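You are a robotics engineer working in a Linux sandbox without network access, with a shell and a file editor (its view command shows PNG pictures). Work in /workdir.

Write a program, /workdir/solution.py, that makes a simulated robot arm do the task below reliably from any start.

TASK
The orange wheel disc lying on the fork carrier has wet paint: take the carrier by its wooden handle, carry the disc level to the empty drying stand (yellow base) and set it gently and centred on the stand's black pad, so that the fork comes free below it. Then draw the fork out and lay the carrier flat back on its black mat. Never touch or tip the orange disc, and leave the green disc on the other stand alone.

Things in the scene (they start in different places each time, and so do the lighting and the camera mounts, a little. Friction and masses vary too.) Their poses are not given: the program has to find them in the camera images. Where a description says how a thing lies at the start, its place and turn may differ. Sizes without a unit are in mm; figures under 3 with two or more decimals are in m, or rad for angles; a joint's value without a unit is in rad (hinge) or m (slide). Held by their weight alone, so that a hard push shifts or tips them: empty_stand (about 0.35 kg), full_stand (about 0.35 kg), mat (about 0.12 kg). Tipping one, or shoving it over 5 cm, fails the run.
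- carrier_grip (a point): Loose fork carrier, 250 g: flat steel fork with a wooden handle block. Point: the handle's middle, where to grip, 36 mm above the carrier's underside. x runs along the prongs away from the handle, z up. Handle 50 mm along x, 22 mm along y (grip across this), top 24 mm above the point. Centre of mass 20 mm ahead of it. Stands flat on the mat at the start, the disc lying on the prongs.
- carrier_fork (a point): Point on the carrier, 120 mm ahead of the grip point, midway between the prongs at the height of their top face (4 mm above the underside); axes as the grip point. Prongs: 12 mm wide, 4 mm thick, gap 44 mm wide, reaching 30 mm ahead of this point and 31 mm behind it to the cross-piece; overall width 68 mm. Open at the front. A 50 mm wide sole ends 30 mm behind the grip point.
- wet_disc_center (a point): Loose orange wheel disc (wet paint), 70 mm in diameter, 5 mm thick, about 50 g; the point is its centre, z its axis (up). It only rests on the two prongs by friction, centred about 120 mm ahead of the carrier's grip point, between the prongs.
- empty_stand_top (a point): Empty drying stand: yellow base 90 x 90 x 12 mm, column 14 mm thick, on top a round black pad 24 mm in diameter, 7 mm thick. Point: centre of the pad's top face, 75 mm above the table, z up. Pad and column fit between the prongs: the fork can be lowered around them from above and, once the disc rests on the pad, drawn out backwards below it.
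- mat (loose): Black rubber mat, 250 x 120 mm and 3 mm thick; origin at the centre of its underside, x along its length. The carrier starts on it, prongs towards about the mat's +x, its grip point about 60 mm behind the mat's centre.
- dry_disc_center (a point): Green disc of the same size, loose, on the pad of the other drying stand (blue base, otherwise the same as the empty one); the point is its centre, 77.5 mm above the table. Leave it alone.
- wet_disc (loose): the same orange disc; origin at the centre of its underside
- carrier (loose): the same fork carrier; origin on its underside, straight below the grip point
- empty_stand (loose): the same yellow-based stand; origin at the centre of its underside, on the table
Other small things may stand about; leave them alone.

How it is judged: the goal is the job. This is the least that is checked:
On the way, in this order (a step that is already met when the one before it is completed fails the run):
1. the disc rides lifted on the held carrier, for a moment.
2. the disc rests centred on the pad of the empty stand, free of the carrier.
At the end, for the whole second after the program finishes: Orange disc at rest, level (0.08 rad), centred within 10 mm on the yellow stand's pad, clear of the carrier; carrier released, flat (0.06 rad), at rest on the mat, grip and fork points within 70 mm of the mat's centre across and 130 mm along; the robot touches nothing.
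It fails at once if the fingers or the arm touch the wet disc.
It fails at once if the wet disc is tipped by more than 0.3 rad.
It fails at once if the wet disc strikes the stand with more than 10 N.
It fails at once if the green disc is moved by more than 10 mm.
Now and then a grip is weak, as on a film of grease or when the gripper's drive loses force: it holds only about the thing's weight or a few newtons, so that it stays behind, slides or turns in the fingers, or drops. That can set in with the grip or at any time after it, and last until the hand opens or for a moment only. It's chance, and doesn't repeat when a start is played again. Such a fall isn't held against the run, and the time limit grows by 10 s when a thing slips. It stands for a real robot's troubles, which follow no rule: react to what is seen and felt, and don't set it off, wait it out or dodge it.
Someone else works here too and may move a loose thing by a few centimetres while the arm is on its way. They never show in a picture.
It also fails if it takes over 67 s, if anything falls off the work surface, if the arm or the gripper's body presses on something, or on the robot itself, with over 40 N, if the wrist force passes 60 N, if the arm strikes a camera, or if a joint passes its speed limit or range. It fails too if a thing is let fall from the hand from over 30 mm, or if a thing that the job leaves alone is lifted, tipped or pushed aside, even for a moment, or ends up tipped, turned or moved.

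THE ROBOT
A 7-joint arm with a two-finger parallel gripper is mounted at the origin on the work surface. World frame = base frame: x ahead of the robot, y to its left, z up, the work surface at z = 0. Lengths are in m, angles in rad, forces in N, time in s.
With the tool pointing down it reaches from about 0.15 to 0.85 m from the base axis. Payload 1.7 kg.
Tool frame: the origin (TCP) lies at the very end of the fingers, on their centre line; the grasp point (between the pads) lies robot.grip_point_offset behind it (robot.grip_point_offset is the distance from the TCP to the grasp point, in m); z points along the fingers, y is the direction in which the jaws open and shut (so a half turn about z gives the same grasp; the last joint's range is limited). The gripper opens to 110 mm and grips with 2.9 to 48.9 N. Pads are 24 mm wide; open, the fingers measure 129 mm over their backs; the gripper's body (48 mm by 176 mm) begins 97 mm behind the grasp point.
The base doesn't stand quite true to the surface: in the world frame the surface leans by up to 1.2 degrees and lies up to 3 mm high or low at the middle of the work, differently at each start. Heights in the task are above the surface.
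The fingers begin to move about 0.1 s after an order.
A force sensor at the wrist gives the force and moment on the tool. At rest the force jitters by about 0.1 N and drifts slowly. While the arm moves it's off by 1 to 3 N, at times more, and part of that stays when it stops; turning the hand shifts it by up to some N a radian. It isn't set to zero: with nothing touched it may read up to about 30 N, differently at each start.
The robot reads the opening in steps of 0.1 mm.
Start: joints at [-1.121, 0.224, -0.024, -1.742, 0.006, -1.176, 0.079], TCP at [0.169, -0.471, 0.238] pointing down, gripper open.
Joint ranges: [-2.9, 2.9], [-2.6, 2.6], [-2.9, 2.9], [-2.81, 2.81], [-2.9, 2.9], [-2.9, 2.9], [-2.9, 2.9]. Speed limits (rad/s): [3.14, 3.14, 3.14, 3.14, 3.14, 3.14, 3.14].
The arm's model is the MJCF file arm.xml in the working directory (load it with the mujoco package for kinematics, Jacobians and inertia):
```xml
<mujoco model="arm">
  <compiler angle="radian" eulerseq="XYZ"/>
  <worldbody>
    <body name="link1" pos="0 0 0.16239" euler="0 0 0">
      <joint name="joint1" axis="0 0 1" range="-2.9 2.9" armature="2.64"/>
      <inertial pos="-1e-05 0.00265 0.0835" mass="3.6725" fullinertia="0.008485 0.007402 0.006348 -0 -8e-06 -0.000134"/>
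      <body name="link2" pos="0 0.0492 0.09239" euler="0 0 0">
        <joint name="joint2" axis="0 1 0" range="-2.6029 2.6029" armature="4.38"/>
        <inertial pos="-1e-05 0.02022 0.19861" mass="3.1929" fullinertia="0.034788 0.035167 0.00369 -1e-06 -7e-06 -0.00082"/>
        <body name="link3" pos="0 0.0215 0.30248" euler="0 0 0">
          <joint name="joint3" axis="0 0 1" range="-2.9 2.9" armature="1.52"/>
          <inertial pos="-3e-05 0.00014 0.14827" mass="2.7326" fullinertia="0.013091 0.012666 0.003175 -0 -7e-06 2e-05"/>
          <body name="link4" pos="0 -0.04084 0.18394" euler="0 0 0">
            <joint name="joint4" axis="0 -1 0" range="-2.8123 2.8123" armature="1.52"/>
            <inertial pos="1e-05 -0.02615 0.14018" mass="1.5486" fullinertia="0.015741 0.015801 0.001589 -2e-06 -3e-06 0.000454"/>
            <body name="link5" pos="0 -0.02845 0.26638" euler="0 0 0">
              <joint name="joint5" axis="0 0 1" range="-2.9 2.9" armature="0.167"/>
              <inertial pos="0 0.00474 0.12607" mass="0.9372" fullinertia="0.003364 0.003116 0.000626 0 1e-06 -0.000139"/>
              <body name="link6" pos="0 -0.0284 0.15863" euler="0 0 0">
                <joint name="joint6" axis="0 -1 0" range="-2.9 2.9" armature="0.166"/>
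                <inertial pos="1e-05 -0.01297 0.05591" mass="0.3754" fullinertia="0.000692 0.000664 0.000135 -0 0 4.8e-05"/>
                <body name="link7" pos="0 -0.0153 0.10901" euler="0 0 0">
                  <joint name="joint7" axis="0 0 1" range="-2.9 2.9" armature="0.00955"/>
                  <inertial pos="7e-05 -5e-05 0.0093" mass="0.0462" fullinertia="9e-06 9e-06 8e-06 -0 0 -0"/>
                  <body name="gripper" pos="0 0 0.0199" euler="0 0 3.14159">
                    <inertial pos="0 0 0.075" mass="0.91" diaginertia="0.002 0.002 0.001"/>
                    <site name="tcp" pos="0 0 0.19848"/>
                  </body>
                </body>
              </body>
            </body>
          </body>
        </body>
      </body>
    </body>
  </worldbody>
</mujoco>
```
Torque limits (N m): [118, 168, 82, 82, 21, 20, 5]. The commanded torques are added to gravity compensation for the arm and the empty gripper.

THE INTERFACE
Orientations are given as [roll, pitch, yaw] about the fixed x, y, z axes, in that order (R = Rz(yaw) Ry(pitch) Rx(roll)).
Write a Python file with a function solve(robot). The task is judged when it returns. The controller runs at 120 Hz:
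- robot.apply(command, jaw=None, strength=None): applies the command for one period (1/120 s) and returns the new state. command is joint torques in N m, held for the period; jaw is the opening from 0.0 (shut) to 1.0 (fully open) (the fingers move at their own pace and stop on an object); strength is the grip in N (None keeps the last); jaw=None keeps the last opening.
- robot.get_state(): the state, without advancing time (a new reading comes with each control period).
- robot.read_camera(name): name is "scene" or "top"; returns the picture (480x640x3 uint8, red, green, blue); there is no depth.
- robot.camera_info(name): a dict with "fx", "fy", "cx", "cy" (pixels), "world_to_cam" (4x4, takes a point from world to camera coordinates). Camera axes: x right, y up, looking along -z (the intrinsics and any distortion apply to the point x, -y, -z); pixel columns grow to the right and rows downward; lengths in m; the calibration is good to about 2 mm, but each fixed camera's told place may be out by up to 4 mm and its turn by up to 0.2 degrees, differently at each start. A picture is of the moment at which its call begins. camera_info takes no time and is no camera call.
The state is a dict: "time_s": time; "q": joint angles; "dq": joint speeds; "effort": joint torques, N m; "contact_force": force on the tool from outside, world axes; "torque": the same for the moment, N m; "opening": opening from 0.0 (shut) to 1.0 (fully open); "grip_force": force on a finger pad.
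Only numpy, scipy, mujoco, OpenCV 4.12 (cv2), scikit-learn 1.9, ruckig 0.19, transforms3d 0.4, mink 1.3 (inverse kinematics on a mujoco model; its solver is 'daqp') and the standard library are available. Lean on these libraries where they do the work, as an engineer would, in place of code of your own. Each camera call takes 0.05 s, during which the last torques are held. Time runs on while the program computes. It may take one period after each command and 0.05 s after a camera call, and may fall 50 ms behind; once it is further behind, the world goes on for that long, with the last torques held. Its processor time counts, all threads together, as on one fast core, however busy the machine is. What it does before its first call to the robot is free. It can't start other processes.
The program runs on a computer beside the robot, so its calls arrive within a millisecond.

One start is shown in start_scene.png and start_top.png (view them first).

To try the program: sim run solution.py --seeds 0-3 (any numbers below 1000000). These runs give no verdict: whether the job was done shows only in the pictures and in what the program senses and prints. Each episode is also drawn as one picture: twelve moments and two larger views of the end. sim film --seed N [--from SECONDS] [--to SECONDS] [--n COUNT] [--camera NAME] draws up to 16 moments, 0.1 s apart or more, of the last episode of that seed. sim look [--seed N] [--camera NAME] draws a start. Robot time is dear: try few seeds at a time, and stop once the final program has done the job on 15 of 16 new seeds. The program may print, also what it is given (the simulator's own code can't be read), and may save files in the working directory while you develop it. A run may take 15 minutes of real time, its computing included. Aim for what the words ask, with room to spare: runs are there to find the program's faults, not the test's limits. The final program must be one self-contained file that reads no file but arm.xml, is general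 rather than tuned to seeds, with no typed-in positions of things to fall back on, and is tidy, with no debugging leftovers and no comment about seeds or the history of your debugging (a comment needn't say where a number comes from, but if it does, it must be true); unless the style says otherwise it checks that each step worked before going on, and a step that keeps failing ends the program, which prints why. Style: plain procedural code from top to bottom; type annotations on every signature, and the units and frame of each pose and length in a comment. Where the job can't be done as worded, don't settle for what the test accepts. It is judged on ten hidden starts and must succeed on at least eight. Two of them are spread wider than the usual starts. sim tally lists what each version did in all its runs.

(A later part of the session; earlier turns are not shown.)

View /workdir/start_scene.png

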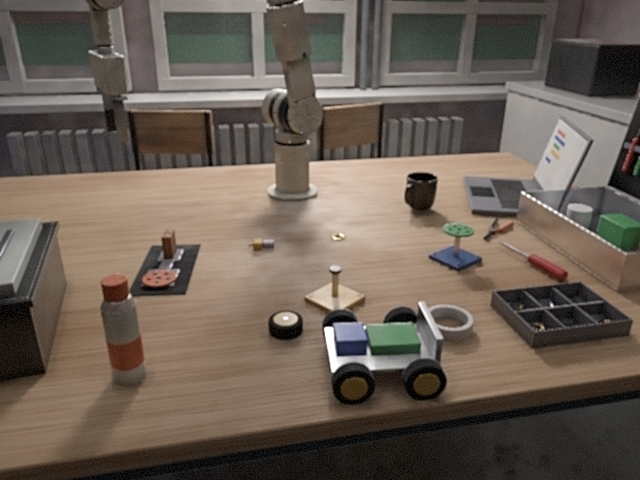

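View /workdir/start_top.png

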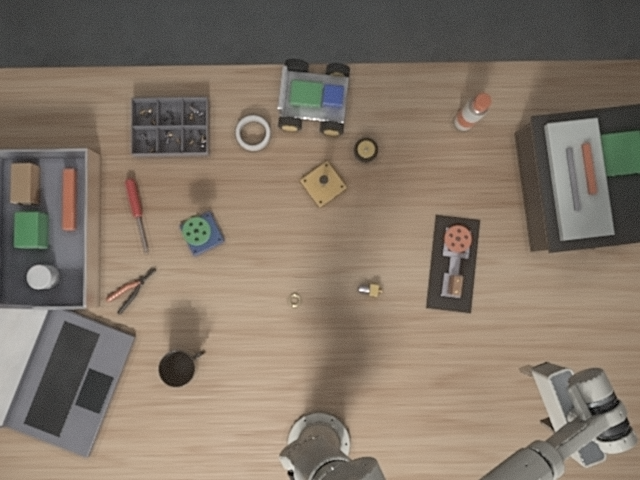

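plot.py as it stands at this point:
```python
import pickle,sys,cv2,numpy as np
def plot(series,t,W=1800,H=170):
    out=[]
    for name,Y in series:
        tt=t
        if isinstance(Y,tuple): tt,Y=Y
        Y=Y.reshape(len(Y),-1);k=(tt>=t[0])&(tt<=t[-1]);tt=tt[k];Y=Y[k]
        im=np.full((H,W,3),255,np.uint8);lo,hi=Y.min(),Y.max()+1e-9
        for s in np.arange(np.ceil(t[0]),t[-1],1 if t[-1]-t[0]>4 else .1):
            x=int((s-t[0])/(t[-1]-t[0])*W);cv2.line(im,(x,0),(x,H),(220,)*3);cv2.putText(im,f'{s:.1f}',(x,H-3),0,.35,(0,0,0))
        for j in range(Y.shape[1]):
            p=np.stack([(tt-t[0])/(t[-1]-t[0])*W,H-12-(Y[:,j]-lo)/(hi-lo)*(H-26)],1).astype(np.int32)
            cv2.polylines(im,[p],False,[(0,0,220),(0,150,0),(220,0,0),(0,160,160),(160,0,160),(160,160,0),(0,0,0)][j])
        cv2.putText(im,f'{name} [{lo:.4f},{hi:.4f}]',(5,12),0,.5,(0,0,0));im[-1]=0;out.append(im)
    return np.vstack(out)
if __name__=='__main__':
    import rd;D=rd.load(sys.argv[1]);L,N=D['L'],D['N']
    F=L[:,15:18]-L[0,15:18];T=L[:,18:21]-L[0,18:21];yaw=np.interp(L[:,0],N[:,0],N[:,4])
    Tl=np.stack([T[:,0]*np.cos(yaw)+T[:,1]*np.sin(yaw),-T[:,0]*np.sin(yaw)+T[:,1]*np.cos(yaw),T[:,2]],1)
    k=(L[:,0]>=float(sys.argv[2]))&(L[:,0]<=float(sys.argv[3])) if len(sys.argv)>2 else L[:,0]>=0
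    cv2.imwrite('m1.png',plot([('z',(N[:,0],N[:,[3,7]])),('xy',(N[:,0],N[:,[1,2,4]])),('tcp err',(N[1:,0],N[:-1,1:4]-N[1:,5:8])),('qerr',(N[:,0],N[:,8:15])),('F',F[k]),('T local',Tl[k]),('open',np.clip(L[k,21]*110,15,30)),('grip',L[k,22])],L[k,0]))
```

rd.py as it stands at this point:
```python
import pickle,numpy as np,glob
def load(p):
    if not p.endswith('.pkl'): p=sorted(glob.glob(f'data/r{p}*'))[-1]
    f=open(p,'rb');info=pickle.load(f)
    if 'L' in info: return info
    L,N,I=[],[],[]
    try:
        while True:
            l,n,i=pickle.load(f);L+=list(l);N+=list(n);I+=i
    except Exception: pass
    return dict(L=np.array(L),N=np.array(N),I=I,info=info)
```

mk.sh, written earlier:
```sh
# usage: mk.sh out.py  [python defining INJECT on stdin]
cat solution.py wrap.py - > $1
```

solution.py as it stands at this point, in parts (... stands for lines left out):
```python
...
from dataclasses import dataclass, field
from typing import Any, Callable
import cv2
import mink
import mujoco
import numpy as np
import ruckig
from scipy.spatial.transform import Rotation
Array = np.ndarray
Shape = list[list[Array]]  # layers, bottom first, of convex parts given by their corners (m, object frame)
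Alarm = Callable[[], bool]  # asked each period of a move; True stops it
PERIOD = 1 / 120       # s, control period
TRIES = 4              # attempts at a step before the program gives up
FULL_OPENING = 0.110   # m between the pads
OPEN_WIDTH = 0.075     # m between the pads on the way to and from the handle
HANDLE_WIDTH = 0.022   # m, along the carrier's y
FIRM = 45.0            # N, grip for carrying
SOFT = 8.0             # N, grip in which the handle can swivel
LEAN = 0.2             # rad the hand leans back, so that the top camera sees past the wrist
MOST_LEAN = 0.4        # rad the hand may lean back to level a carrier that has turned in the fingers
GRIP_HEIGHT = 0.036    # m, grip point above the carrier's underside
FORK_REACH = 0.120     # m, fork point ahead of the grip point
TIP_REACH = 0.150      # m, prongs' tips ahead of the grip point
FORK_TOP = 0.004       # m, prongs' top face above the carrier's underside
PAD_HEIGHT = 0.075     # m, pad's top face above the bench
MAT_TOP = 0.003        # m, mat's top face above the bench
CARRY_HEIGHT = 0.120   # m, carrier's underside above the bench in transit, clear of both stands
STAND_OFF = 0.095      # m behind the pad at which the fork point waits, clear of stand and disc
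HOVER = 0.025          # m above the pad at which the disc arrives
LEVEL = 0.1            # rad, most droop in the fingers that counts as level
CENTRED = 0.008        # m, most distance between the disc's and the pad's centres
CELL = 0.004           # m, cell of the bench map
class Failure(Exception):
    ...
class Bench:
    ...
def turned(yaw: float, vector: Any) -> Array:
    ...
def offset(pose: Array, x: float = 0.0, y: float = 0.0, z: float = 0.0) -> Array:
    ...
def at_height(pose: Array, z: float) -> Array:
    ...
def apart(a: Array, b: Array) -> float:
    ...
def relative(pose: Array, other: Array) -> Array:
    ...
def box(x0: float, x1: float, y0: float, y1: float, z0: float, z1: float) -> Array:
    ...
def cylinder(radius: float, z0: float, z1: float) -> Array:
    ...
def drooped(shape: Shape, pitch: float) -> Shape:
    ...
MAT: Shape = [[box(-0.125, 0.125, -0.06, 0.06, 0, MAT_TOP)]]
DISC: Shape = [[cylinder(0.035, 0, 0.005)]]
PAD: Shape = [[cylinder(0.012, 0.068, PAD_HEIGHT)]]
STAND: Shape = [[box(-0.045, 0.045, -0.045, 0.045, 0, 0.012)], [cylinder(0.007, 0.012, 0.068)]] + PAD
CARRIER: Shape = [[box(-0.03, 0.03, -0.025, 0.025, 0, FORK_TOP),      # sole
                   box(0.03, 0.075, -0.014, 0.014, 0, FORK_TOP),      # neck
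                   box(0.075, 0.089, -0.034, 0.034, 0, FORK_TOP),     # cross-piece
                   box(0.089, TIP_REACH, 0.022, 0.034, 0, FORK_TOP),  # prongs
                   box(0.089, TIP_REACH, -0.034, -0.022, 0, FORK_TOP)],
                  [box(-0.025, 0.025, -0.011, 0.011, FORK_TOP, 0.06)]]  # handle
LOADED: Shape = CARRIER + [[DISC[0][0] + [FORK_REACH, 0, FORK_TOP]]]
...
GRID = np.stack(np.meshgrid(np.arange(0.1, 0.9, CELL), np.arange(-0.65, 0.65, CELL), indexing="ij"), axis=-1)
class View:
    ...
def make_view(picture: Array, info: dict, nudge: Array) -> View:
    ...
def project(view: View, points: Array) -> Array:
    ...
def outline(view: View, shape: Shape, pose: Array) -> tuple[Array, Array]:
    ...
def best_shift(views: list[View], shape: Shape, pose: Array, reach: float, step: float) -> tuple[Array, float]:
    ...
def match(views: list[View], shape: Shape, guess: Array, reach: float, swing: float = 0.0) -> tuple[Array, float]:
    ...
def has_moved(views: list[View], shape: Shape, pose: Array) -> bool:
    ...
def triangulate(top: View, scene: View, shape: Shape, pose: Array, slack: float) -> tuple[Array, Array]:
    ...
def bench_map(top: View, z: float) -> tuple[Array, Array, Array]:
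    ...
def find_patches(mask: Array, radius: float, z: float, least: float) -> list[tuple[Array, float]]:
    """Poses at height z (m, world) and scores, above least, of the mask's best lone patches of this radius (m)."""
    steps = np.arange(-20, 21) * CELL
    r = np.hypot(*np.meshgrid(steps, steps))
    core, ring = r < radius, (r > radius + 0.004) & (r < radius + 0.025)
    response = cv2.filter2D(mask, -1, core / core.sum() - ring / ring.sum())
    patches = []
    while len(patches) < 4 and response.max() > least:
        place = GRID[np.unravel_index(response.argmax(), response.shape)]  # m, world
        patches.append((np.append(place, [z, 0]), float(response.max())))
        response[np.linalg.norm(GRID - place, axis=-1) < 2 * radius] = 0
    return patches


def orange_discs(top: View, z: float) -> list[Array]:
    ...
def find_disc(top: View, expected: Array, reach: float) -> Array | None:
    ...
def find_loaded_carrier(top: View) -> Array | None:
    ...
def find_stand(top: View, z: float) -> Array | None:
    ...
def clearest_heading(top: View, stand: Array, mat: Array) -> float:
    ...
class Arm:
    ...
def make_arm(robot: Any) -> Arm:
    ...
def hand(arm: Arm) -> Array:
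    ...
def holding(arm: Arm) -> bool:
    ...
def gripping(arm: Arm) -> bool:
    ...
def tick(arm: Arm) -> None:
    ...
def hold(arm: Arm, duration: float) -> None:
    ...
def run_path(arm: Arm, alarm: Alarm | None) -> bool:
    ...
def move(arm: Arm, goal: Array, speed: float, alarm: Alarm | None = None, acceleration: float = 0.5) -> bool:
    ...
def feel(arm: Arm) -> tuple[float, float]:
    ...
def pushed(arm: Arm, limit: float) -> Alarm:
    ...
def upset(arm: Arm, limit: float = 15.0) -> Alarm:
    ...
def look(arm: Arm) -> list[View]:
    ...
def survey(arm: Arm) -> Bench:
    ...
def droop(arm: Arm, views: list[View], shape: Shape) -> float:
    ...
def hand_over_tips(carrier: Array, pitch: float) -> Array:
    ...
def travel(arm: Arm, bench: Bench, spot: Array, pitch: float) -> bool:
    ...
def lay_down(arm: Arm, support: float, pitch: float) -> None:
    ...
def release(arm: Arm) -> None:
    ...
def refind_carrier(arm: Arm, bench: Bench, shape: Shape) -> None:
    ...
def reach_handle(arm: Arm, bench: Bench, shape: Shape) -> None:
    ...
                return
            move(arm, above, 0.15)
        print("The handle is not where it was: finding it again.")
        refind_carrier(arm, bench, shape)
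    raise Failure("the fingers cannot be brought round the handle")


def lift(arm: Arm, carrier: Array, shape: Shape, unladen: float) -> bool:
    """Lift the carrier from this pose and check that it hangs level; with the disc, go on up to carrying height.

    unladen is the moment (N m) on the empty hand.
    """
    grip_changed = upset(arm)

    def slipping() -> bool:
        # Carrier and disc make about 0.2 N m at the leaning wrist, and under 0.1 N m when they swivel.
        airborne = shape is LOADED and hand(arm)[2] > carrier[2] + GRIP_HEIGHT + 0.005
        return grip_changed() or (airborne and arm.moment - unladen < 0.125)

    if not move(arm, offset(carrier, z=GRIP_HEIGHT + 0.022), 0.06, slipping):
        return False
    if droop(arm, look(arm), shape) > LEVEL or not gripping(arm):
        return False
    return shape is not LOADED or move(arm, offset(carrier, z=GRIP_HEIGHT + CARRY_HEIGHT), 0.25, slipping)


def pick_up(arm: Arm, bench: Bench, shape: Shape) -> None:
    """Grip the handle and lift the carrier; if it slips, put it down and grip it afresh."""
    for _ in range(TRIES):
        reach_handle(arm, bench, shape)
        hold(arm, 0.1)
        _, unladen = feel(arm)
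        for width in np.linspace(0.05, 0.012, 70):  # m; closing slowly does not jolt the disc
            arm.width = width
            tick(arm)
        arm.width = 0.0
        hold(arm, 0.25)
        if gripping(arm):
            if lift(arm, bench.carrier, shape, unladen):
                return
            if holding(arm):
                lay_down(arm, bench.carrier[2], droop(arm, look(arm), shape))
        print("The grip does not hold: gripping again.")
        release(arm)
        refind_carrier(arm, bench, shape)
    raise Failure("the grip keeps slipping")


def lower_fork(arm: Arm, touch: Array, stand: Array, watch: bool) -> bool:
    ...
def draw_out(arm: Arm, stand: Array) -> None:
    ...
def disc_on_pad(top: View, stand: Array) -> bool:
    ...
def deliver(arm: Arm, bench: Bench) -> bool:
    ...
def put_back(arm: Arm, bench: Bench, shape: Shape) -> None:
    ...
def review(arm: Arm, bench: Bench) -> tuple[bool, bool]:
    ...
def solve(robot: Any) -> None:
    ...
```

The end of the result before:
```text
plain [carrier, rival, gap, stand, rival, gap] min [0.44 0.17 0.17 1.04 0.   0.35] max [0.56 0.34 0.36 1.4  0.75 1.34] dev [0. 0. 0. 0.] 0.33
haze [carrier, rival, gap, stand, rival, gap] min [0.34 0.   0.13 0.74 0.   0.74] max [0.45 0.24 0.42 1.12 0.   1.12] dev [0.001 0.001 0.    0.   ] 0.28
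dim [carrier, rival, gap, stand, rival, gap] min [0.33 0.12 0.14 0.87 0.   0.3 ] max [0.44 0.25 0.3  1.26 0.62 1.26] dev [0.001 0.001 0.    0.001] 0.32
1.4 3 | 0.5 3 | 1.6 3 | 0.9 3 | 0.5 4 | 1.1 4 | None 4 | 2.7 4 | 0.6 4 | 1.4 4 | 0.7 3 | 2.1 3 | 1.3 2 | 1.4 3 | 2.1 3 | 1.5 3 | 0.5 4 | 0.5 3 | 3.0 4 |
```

```bash
cd /workdir; sed -i 's/while len(patches) < 4 /while len(patches) < 6 /' master.py; grep -v '#DBG' master.py > solution.py; sim run solution.py --seeds 2000-2005
```

```text
seed 2000: ran (30.45 s, 1.6 s of it while the program computed)
  peaks (forces smoothed over 0.04 s; joint_speed as a share of its limit): {'wrist_N': 6.97, 'joint_speed': 0.36}; upsets: ['empty_stand was moved 18 mm at 10.4 s']
  printed:
    The disc is seen 0.9 mm from the pad's centre.
    The disc is seen 0.9 mm from the pad's centre.
    Done: the disc is on the pad and the carrier is back on its mat.
seed 2001: ran (29.02 s, 1.79 s of it while the program computed)
  peaks (forces smoothed over 0.04 s; joint_speed as a share of its limit): {'wrist_N': 6.88, 'joint_speed': 0.37}
  printed:
    The disc is seen 0.4 mm from the pad's centre.
    The disc is seen 0.5 mm from the pad's centre.
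    Done: the disc is on the pad and the carrier is back on its mat.
seed 2002: ran (29.24 s, 1.55 s of it while the program computed)
  peaks (forces smoothed over 0.04 s; joint_speed as a share of its limit): {'wrist_N': 7.52, 'joint_speed': 0.37}
  printed:
    The disc is seen 0.1 mm from the pad's centre.
    The disc is seen 0.6 mm from the pad's centre.
    Done: the disc is on the pad and the carrier is back on its mat.
seed 2003: ran (30.59 s, 1.48 s of it while the program computed)
  peaks (forces smoothed over 0.04 s; joint_speed as a share of its limit): {'wrist_N': 7.61, 'joint_speed': 0.41}
  printed:
    The disc is seen 0.6 mm from the pad's centre.
    The disc is seen 1.0 mm from the pad's centre.
    Done: the disc is on the pad and the carrier is back on its mat.
seed 2004: ran (29.37 s, 1.51 s of it while the program computed)
  peaks (forces smoothed over 0.04 s; joint_speed as a share of its limit): {'wrist_N': 5.17, 'joint_speed': 0.35}; upsets: ['empty_stand was moved 35 mm at 2.8 s']
  printed:
    The disc is seen 1.3 mm from the pad's centre.
    The disc is seen 2.0 mm from the pad's centre.
    Done: the disc is on the pad and the carrier is back on its mat.
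seed 2005: ran (41.54 s, 2.15 s of it while the program computed)
  peaks (forces smoothed over 0.04 s; joint_speed as a share of its limit): {'wrist_N': 6.59, 'joint_speed': 0.37}; upsets: ['empty_stand was moved 27 mm at 18.6 s']
  printed:
    The grip does not hold: gripping again.
    The stand is not where it was.
    The disc is not set down: aiming again.
    The disc is seen 0.1 mm from the pad's centre.
    The disc is seen 0.1 mm from the pad's centre.
    Done: the disc is on the pad and the carrier is back on its mat.
seed 2000 drawn, picture: /workdir/pics/film_32_2000.png
seed 2001 drawn, picture: /workdir/pics/film_32_2001.png
seed 2002 drawn, picture: /workdir/pics/film_32_2002.png
seed 2003 drawn, picture: /workdir/pics/film_32_2003.png
seed 2004 drawn, picture: /workdir/pics/film_32_2004.png
seed 2005 drawn, picture: /workdir/pics/film_32_2005.png
6 run
```

```bash
cd /workdir; sim run solution.py --seeds 2006-2010
```

```text
seed 2006: ran (28.82 s, 1.52 s of it while the program computed)
  peaks (forces smoothed over 0.04 s; joint_speed as a share of its limit): {'wrist_N': 5.52, 'joint_speed': 0.35}; upsets: ['empty_stand was moved 24 mm at 9.4 s']
  printed:
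    The disc is seen 1.6 mm from the pad's centre.
    The disc is seen 1.3 mm from the pad's centre.
    Done: the disc is on the pad and the carrier is back on its mat.
seed 2007: ran (29.81 s, 1.5 s of it while the program computed)
  peaks (forces smoothed over 0.04 s; joint_speed as a share of its limit): {'wrist_N': 7.79, 'joint_speed': 0.34}; upsets: ['empty_stand was moved 34 mm at 9.7 s']
  printed:
    The disc is seen 0.6 mm from the pad's centre.
    The disc is seen 0.6 mm from the pad's centre.
    Done: the disc is on the pad and the carrier is back on its mat.
seed 2008: ran (29.17 s, 1.67 s of it while the program computed)
  peaks (forces smoothed over 0.04 s; joint_speed as a share of its limit): {'wrist_N': 4.71, 'joint_speed': 0.31}
  printed:
    The disc is seen 1.4 mm from the pad's centre.
    The disc is seen 1.5 mm from the pad's centre.
    Done: the disc is on the pad and the carrier is back on its mat.
seed 2009: ran (34.52 s, 1.58 s of it while the program computed)
  peaks (forces smoothed over 0.04 s; joint_speed as a share of its limit): {'wrist_N': 6.59, 'joint_speed': 0.3}; upsets: ['empty_stand was moved 31 mm at 14.2 s']
  printed:
    The grip does not hold: gripping again.
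    The disc is seen 1.0 mm from the pad's centre.
    The disc is seen 1.0 mm from the pad's centre.
    Done: the disc is on the pad and the carrier is back on its mat.
seed 2010: ran (35.93 s, 1.68 s of it while the program computed)
  peaks (forces smoothed over 0.04 s; joint_speed as a share of its limit): {'wrist_N': 7.57, 'joint_speed': 0.35}
  printed:
    The disc is not set down: aiming again.
    The carrier has turned in the fingers: levelling it.
    The disc is seen 1.7 mm from the pad's centre.
    The disc is seen 1.3 mm from the pad's centre.
    Done: the disc is on the pad and the carrier is back on its mat.
seed 2006 drawn, picture: /workdir/pics/film_37_2006.png
seed 2007 drawn, picture: /workdir/pics/film_37_2007.png
seed 2008 drawn, picture: /workdir/pics/film_37_2008.png
seed 2009 drawn, picture: /workdir/pics/film_37_2009.png
seed 2010 drawn, picture: /workdir/pics/film_37_2010.png
5 run
```

```bash
cd /workdir; sim run solution.py --seeds 2011-2015; sim film --seed 2010 --from 11.5 --to 20.5 --n 16
```

```text
seed 2011: ran (32.08 s, 1.61 s of it while the program computed)
  peaks (forces smoothed over 0.04 s; joint_speed as a share of its limit): {'wrist_N': 6.45, 'joint_speed': 0.3}; upsets: ['empty_stand was moved 30 mm at 10.5 s']
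  printed:
    The stand is not where it was.
    The disc is not set down: aiming again.
    The disc is seen 0.1 mm from the pad's centre.
    The disc is seen 0.1 mm from the pad's centre.
    Done: the disc is on the pad and the carrier is back on its mat.
seed 2012: ran (29.62 s, 1.42 s of it while the program computed)
  peaks (forces smoothed over 0.04 s; joint_speed as a share of its limit): {'wrist_N': 7.41, 'joint_speed': 0.36}
  printed:
    The disc is seen 0.8 mm from the pad's centre.
    The disc is seen 0.8 mm from the pad's centre.
    Done: the disc is on the pad and the carrier is back on its mat.
seed 2013: ran (28.49 s, 1.49 s of it while the program computed)
  peaks (forces smoothed over 0.04 s; joint_speed as a share of its limit): {'wrist_N': 16.0, 'joint_speed': 0.25}
  printed:
    The grip does not hold: gripping again.
    The grip does not hold: gripping again.
    The grip does not hold: gripping again.
    The grip does not hold: gripping again.
    Stopped: the grip keeps slipping.
seed 2014: ran (32.27 s, 1.38 s of it while the program computed)
  peaks (forces smoothed over 0.04 s; joint_speed as a share of its limit): {'wrist_N': 7.1, 'joint_speed': 0.47}; upsets: ['empty_stand was moved 28 mm at 11.7 s']
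  printed:
    The disc is seen 0.5 mm from the pad's centre.
    The disc is seen 1.0 mm from the pad's centre.
    Done: the disc is on the pad and the carrier is back on its mat.
seed 2015: ran (31.7 s, 1.63 s of it while the program computed)
  peaks (forces smoothed over 0.04 s; joint_speed as a share of its limit): {'wrist_N': 7.44, 'joint_speed': 0.37}; upsets: ['empty_stand was moved 31 mm at 10.4 s']
  printed:
    The disc is seen 0.9 mm from the pad's centre.
    The disc is seen 0.9 mm from the pad's centre.
    Done: the disc is on the pad and the carrier is back on its mat.
seed 2011 drawn, picture: /workdir/pics/film_42_2011.png
seed 2012 drawn, picture: /workdir/pics/film_42_2012.png
seed 2013 drawn, picture: /workdir/pics/film_42_2013.png
seed 2014 drawn, picture: /workdir/pics/film_42_2014.png
seed 2015 drawn, picture: /workdir/pics/film_42_2015.png
5 run
picture: /workdir/pics/part_1_2010.png
```

View /workdir/pics/film_42_2013.png

View /workdir/pics/part_1_2010.png

```bash
cd /workdir; echo | sh mk.sh dev.py; sim run dev.py --seeds 2013
```

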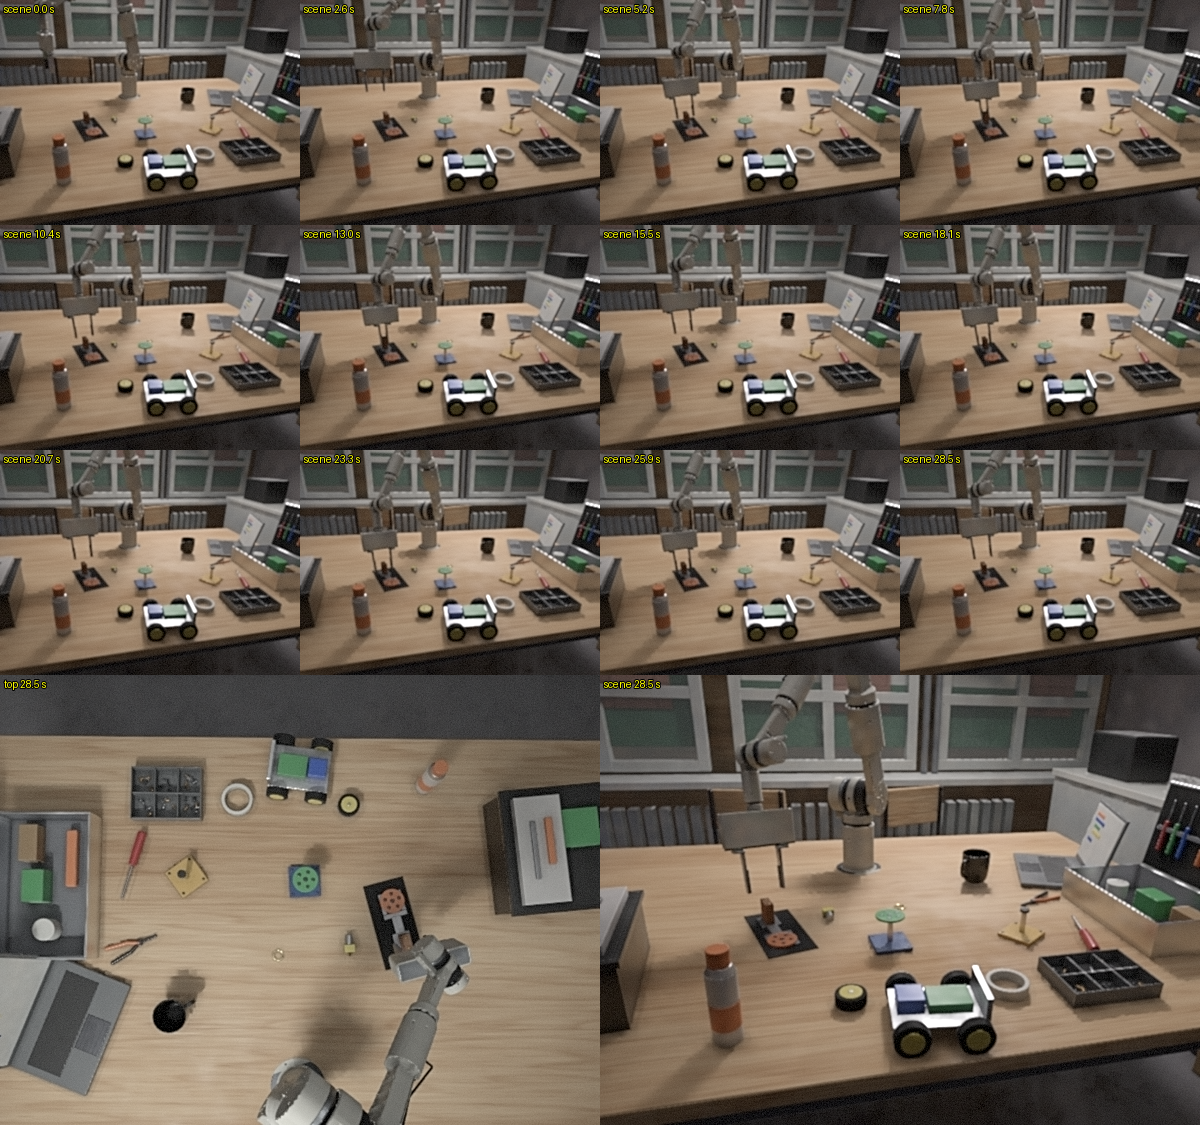

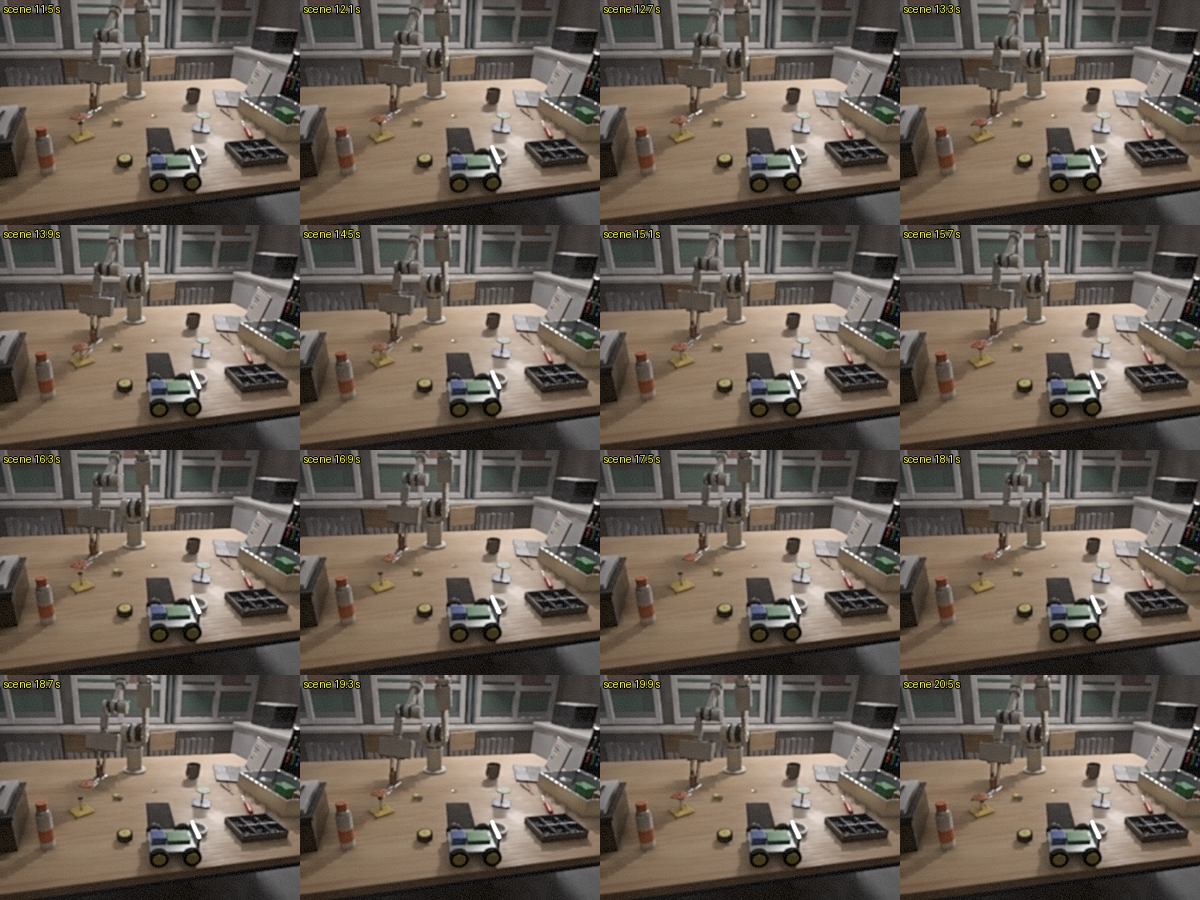

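```text
seed 2013: ran (28.98 s, 1.48 s of it while the program computed)
  peaks (forces smoothed over 0.04 s; joint_speed as a share of its limit): {'wrist_N': 17.79, 'joint_speed': 0.25}
  printed:
    log data/r84900_27433.pkl
      disc patches [0.91, 0.52, 0.51, 0.43]
      carrier fits [0.53, 0.29, 0.28, 0.22]
      stand fits [1.25, 0.62]
      scene score 0.54
      scene score 0.38
      survey [ 0.4041 -0.2912  0.0025  0.2754] [ 0.4614 -0.2777 -0.0005  0.2684] [ 0.5941  0.3209 -0.005   0.64  ] [-0.0002  0.0003 -0.0003] [-0.0004 -0.001  -0.0002] turn 0.0
      moved? [-0.0004  0.0005  0.      0.    ] 0.45 1.008
      moved? [-0.0009  0.0004  0.      0.    ] 0.44 1.008
      6.78 grip 21.7 44.9
      6.99 droop -0.03 0.44 1.0
      down -0.0005471916936088048 0.0
    The grip does not hold: gripping again.
      moved? [0. 0. 0. 0.] 0.454 1.0
      moved? [0. 0. 0. 0.] 0.447 1.0
      12.62 grip 21.7 44.9
      12.88 droop 0.0 0.44 1.0
      down -0.0005951520348369405 0.0
    The grip does not hold: gripping again.
      moved? [0.     0.0004 0.     0.    ] 0.456 1.0
      moved? [-0.0004  0.      0.      0.    ] 0.447 1.001
      18.55 grip 21.7 44.9
      18.77 droop 0.0 0.44 1.0
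      down -0.0006482672932757241 0.0
    The grip does not hold: gripping again.
      moved? [0. 0. 0. 0.] 0.459 1.0
      moved? [-0.0004 -0.0004  0.      0.    ] 0.448 1.001
      24.38 grip 21.7 45.0
      24.74 droop 0.03 0.45 1.0
      down 0.0004995866207197011 0.0
    The grip does not hold: gripping again.
    Stopped: the grip keeps slipping.
seed 2013 drawn, picture: /workdir/pics/film_43_2013.png
1 run
```

```bash
cd /workdir; python plot.py 84900 5.8 8.4; python - <<'E'
import rd,numpy as np,glob
for f in sorted(glob.glob('data/r*')):
    L=rd.load(f)['L']
    for g in np.where(np.abs(L[1:,-1]-.05/.11)<1e-6)[0][:1]:
        print(f[6:11],(L[g+90:g+98,15:18].mean(0)-L[g:g+10,15:18].mean(0)).round(1),(L[g+90:g+98,18:21].mean(0)-L[g:g+10,18:21].mean(0)).round(2))
E
```

View /workdir/m1.png

```text
01979 [-1.1 -1.   0.6] [-0.32  0.21 -0.16]
02357 [-0.7 -0.5  2.7] [0.07 0.05 0.01]
09263 [-0.1  0.4 -0.4] [ 0.14  0.03 -0.  ]
09595 [-1.   2.   3.2] [0.34 0.05 0.08]
20806 [-1.9  0.9  4.9] [0.35 0.15 0.08]
24916 [ 0.4 -0.4  1. ] [-0.01 -0.1  -0.01]
24916 [ 0.2 -0.4  1. ] [-0.02 -0.07 -0.01]
31402 [ 0.8 -1.   1.7] [-0.12 -0.22 -0.03]
32373 [-0.5 -1.8  1.5] [-0.51 -0.12 -0.09]
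32885 [0.2 0.8 0.6] [ 0.14 -0.04  0.08]
33875 [0.1 1.1 0.6] [ 0.27 -0.06  0.08]
43511 [0.1 1.  1.1] [ 0.12 -0.03  0.05]
45763 [ 0.5 -0.8 -0.8] [-0.23 -0.04 -0.04]
49707 [-1.4  2.1  5.4] [ 0.62 -0.08  0.18]
59755 [-1.  -0.9  2.7] [-0.34  0.08 -0.09]
64918 [-1.5 -4.4  8.7] [-0.65  0.01  0.01]
81851 [0.1 0.3 0.2] [-0.01 -0.02  0.  ]
84900 [-4.1  9.9 12.5] [2.22 0.34 0.47]
```

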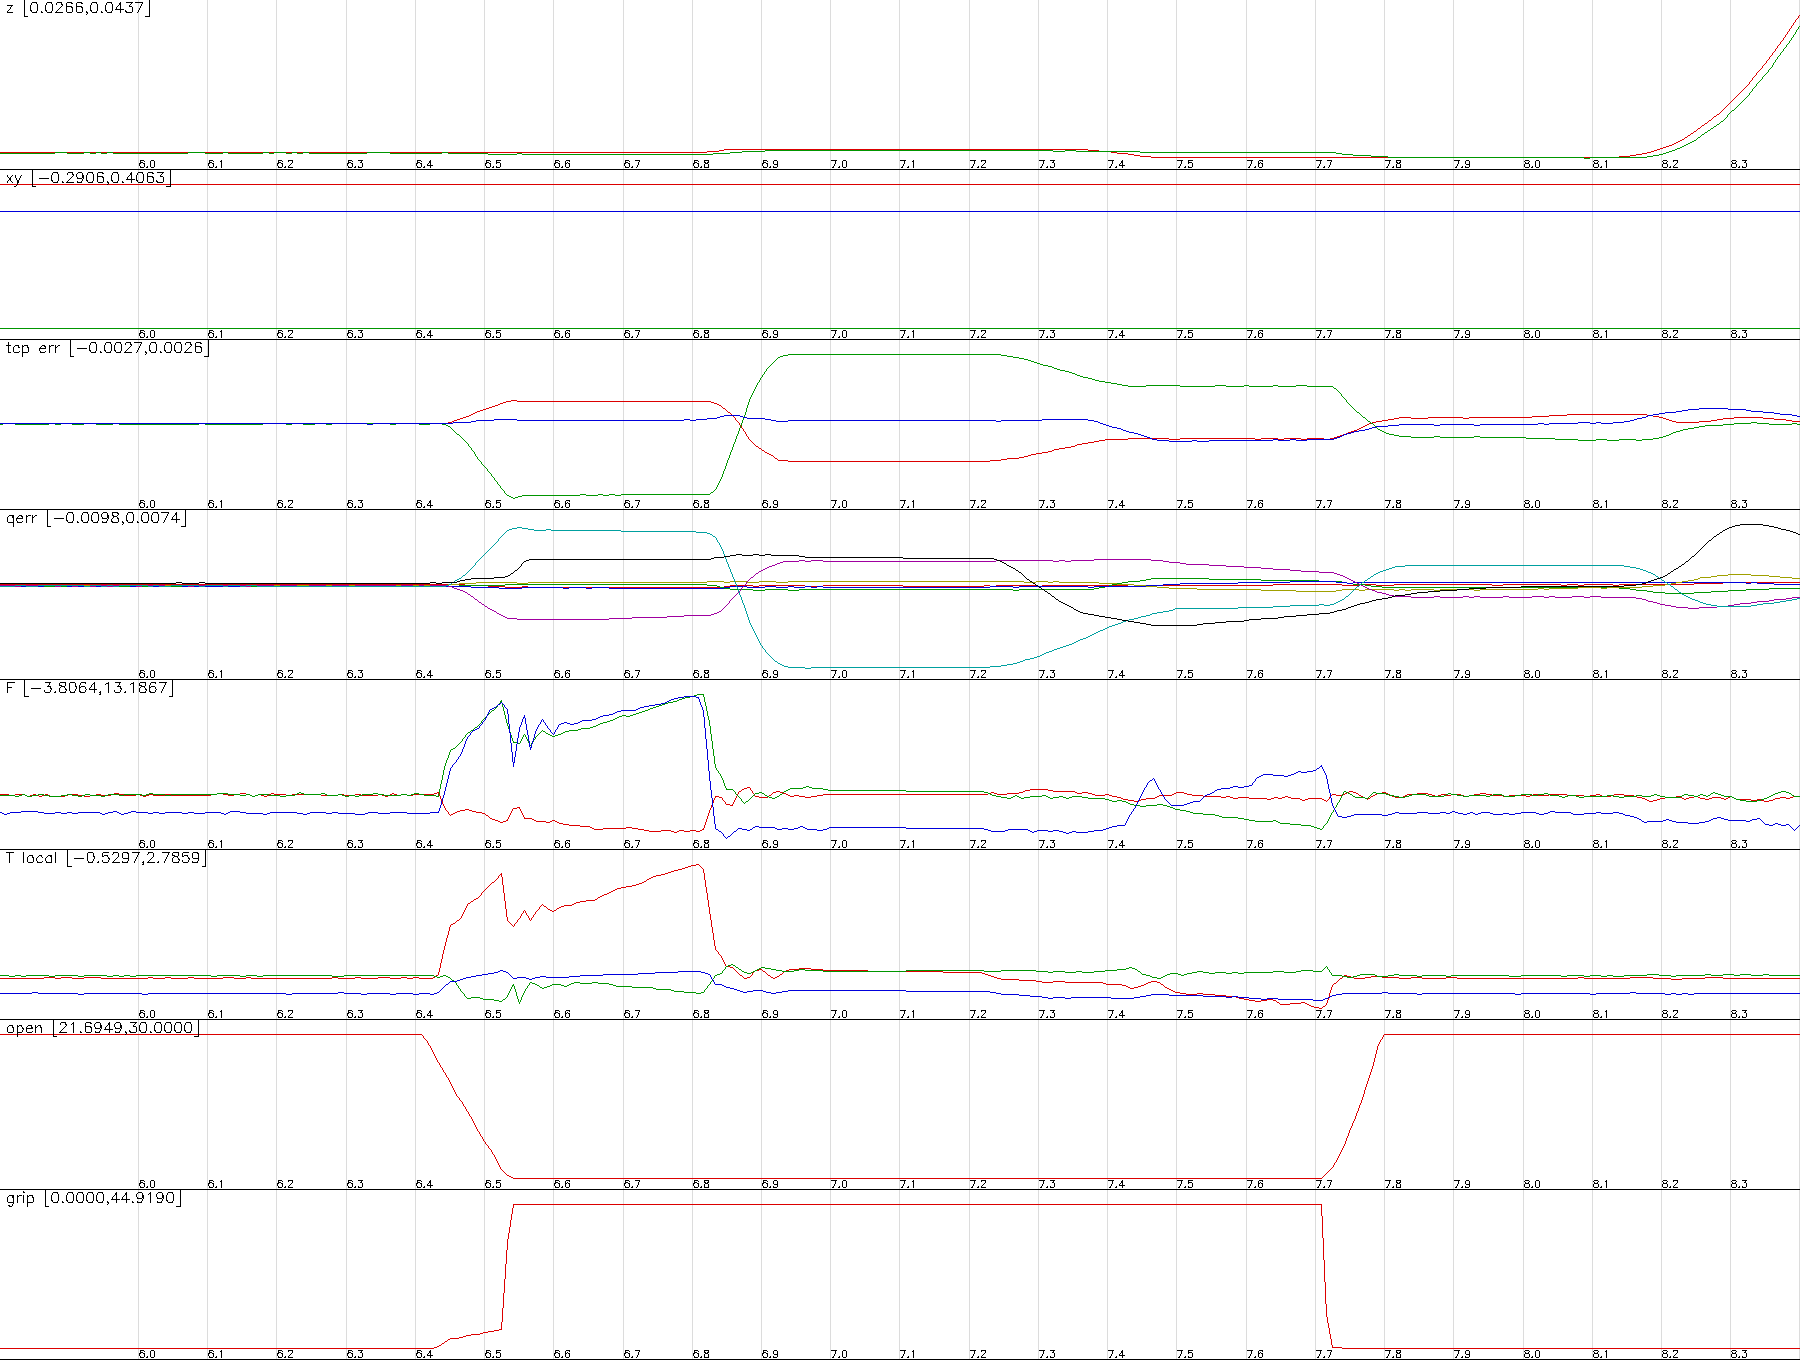

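```bash
cd /workdir; python - <<'E'
s=open('master.py').read()
def rep(a,b):
    global s
    assert s.count(a)==1,a
    s=s.replace(a,b)
def between(a,b,new):
    global s
    i=s.index(a);j=s.index(b,i)
    s=s[:i]+new+s[j:]
rep('def lift(arm','''def close_fingers(arm: Arm) -> None:
    """Close slowly, giving way sideways, so that the hand centres on the handle instead of wedging it on the mat."""
    start = arm.state["contact_force"].copy()
    for width in np.append(np.linspace(0.044, 0.018, 110), np.zeros(40)):  # m between the pads, one each period
        arm.width = width
        push = turned(-hand(arm)[3], arm.state["contact_force"] - start)[1]  # N along the hand's y
        speed = np.clip(0.004 * (push - np.clip(push, -1.0, 1.0)), -0.02, 0.02)  # m/s
        arm.path.current_position = [*offset(hand(arm), y=speed * PERIOD), arm.lean]
        tick(arm)


def lift(arm''')
between('def lift(arm','def pick_up','''def lift(arm: Arm, shape: Shape, unladen: float) -> bool:
    """Lift the gripped carrier and check that it hangs level; with the disc, go on up to carrying height.

    unladen is the moment (N m) on the empty hand.
    """
    start = hand(arm)  # pose (m, rad, world)
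    alarm = upset(arm, 30.0)

    def slipping() -> bool:
        # Carrier and disc make about 0.2 N m at the leaning wrist, and under 0.1 N m when they swivel.
        airborne = shape is LOADED and hand(arm)[2] > start[2] + 0.005
        return alarm() or (airborne and arm.moment - unladen < 0.125)

    if not move(arm, offset(start, z=0.022), 0.06, slipping):
        return False
    if droop(arm, look(arm), shape) > LEVEL or not gripping(arm):
        return False
    print("  lift moment", round(arm.moment - unladen, 3))  #DBG
    return shape is not LOADED or move(arm, offset(start, z=CARRY_HEIGHT), 0.25, slipping)


''')
between("        for width in np.linspace(0.05, 0.012","        print(f\"  {arm.state['time_s']:.2f} grip\"","        close_fingers(arm)\n")
rep("lift(arm, bench.carrier, shape, unladen)","lift(arm, shape, unladen)")
open('master.py','w').write(s)
E
grep -v '#DBG' master.py > solution.py; awk 'length>120{print FNR": "length}' solution.py; echo | sh mk.sh dev.py; sim run dev.py --seeds 2013 | grep -v 'patch\|fits\|scene score'; python plot.py 84900 5.6 9.2
```

View /workdir/m1.png

```text
seed 2013: ran (31.37 s, 1.59 s of it while the program computed)
  peaks (forces smoothed over 0.04 s; joint_speed as a share of its limit): {'wrist_N': 6.02, 'joint_speed': 0.34}; upsets: ['empty_stand was moved 24 mm at 11.3 s']
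  printed:
    log data/r84900_27510.pkl
      survey [ 0.4041 -0.2908  0.0025  0.2754] [ 0.4614 -0.2777 -0.0005  0.2684] [ 0.5941  0.3209 -0.005   0.64  ] [-0.0002  0.0003 -0.0003] [-0.0004 -0.001  -0.0002] turn 0.0
      moved? [-0.0004  0.0004  0.      0.    ] 0.45 1.003
      moved? [-0.0009  0.      0.      0.    ] 0.443 1.004
      7.32 grip 21.7 45.0
      7.98 droop 0.0 0.45 1.0
      lift moment 0.259
      11.77 droop -0.03 0.36 1.0
      11.77 disc [ 0.1216 -0.0038 -0.032 ]
      moved? [-0.0013  0.0017  0.      0.    ] 0.33 1.001
      moved? [-0.0017  0.0013  0.      0.    ] 0.307 1.004
      relief 0.007 0.095
    The disc is seen 2.0 mm from the pad's centre.
      17.07 droop -0.03 0.34 1.0
      20.46 droop 0.0 0.45 1.0
      moved? [ 0.     -0.0009  0.      0.    ] 0.525 1.006
      down -0.0003588793876136004 0.0
    The disc is seen 2.0 mm from the pad's centre.
      29.53 review [-0.0604 -0.0031  0.0026] 0.01 0.56
    Done: the disc is on the pad and the carrier is back on its mat.
seed 2013 drawn, picture: /workdir/pics/film_44_2013.png
1 run
```

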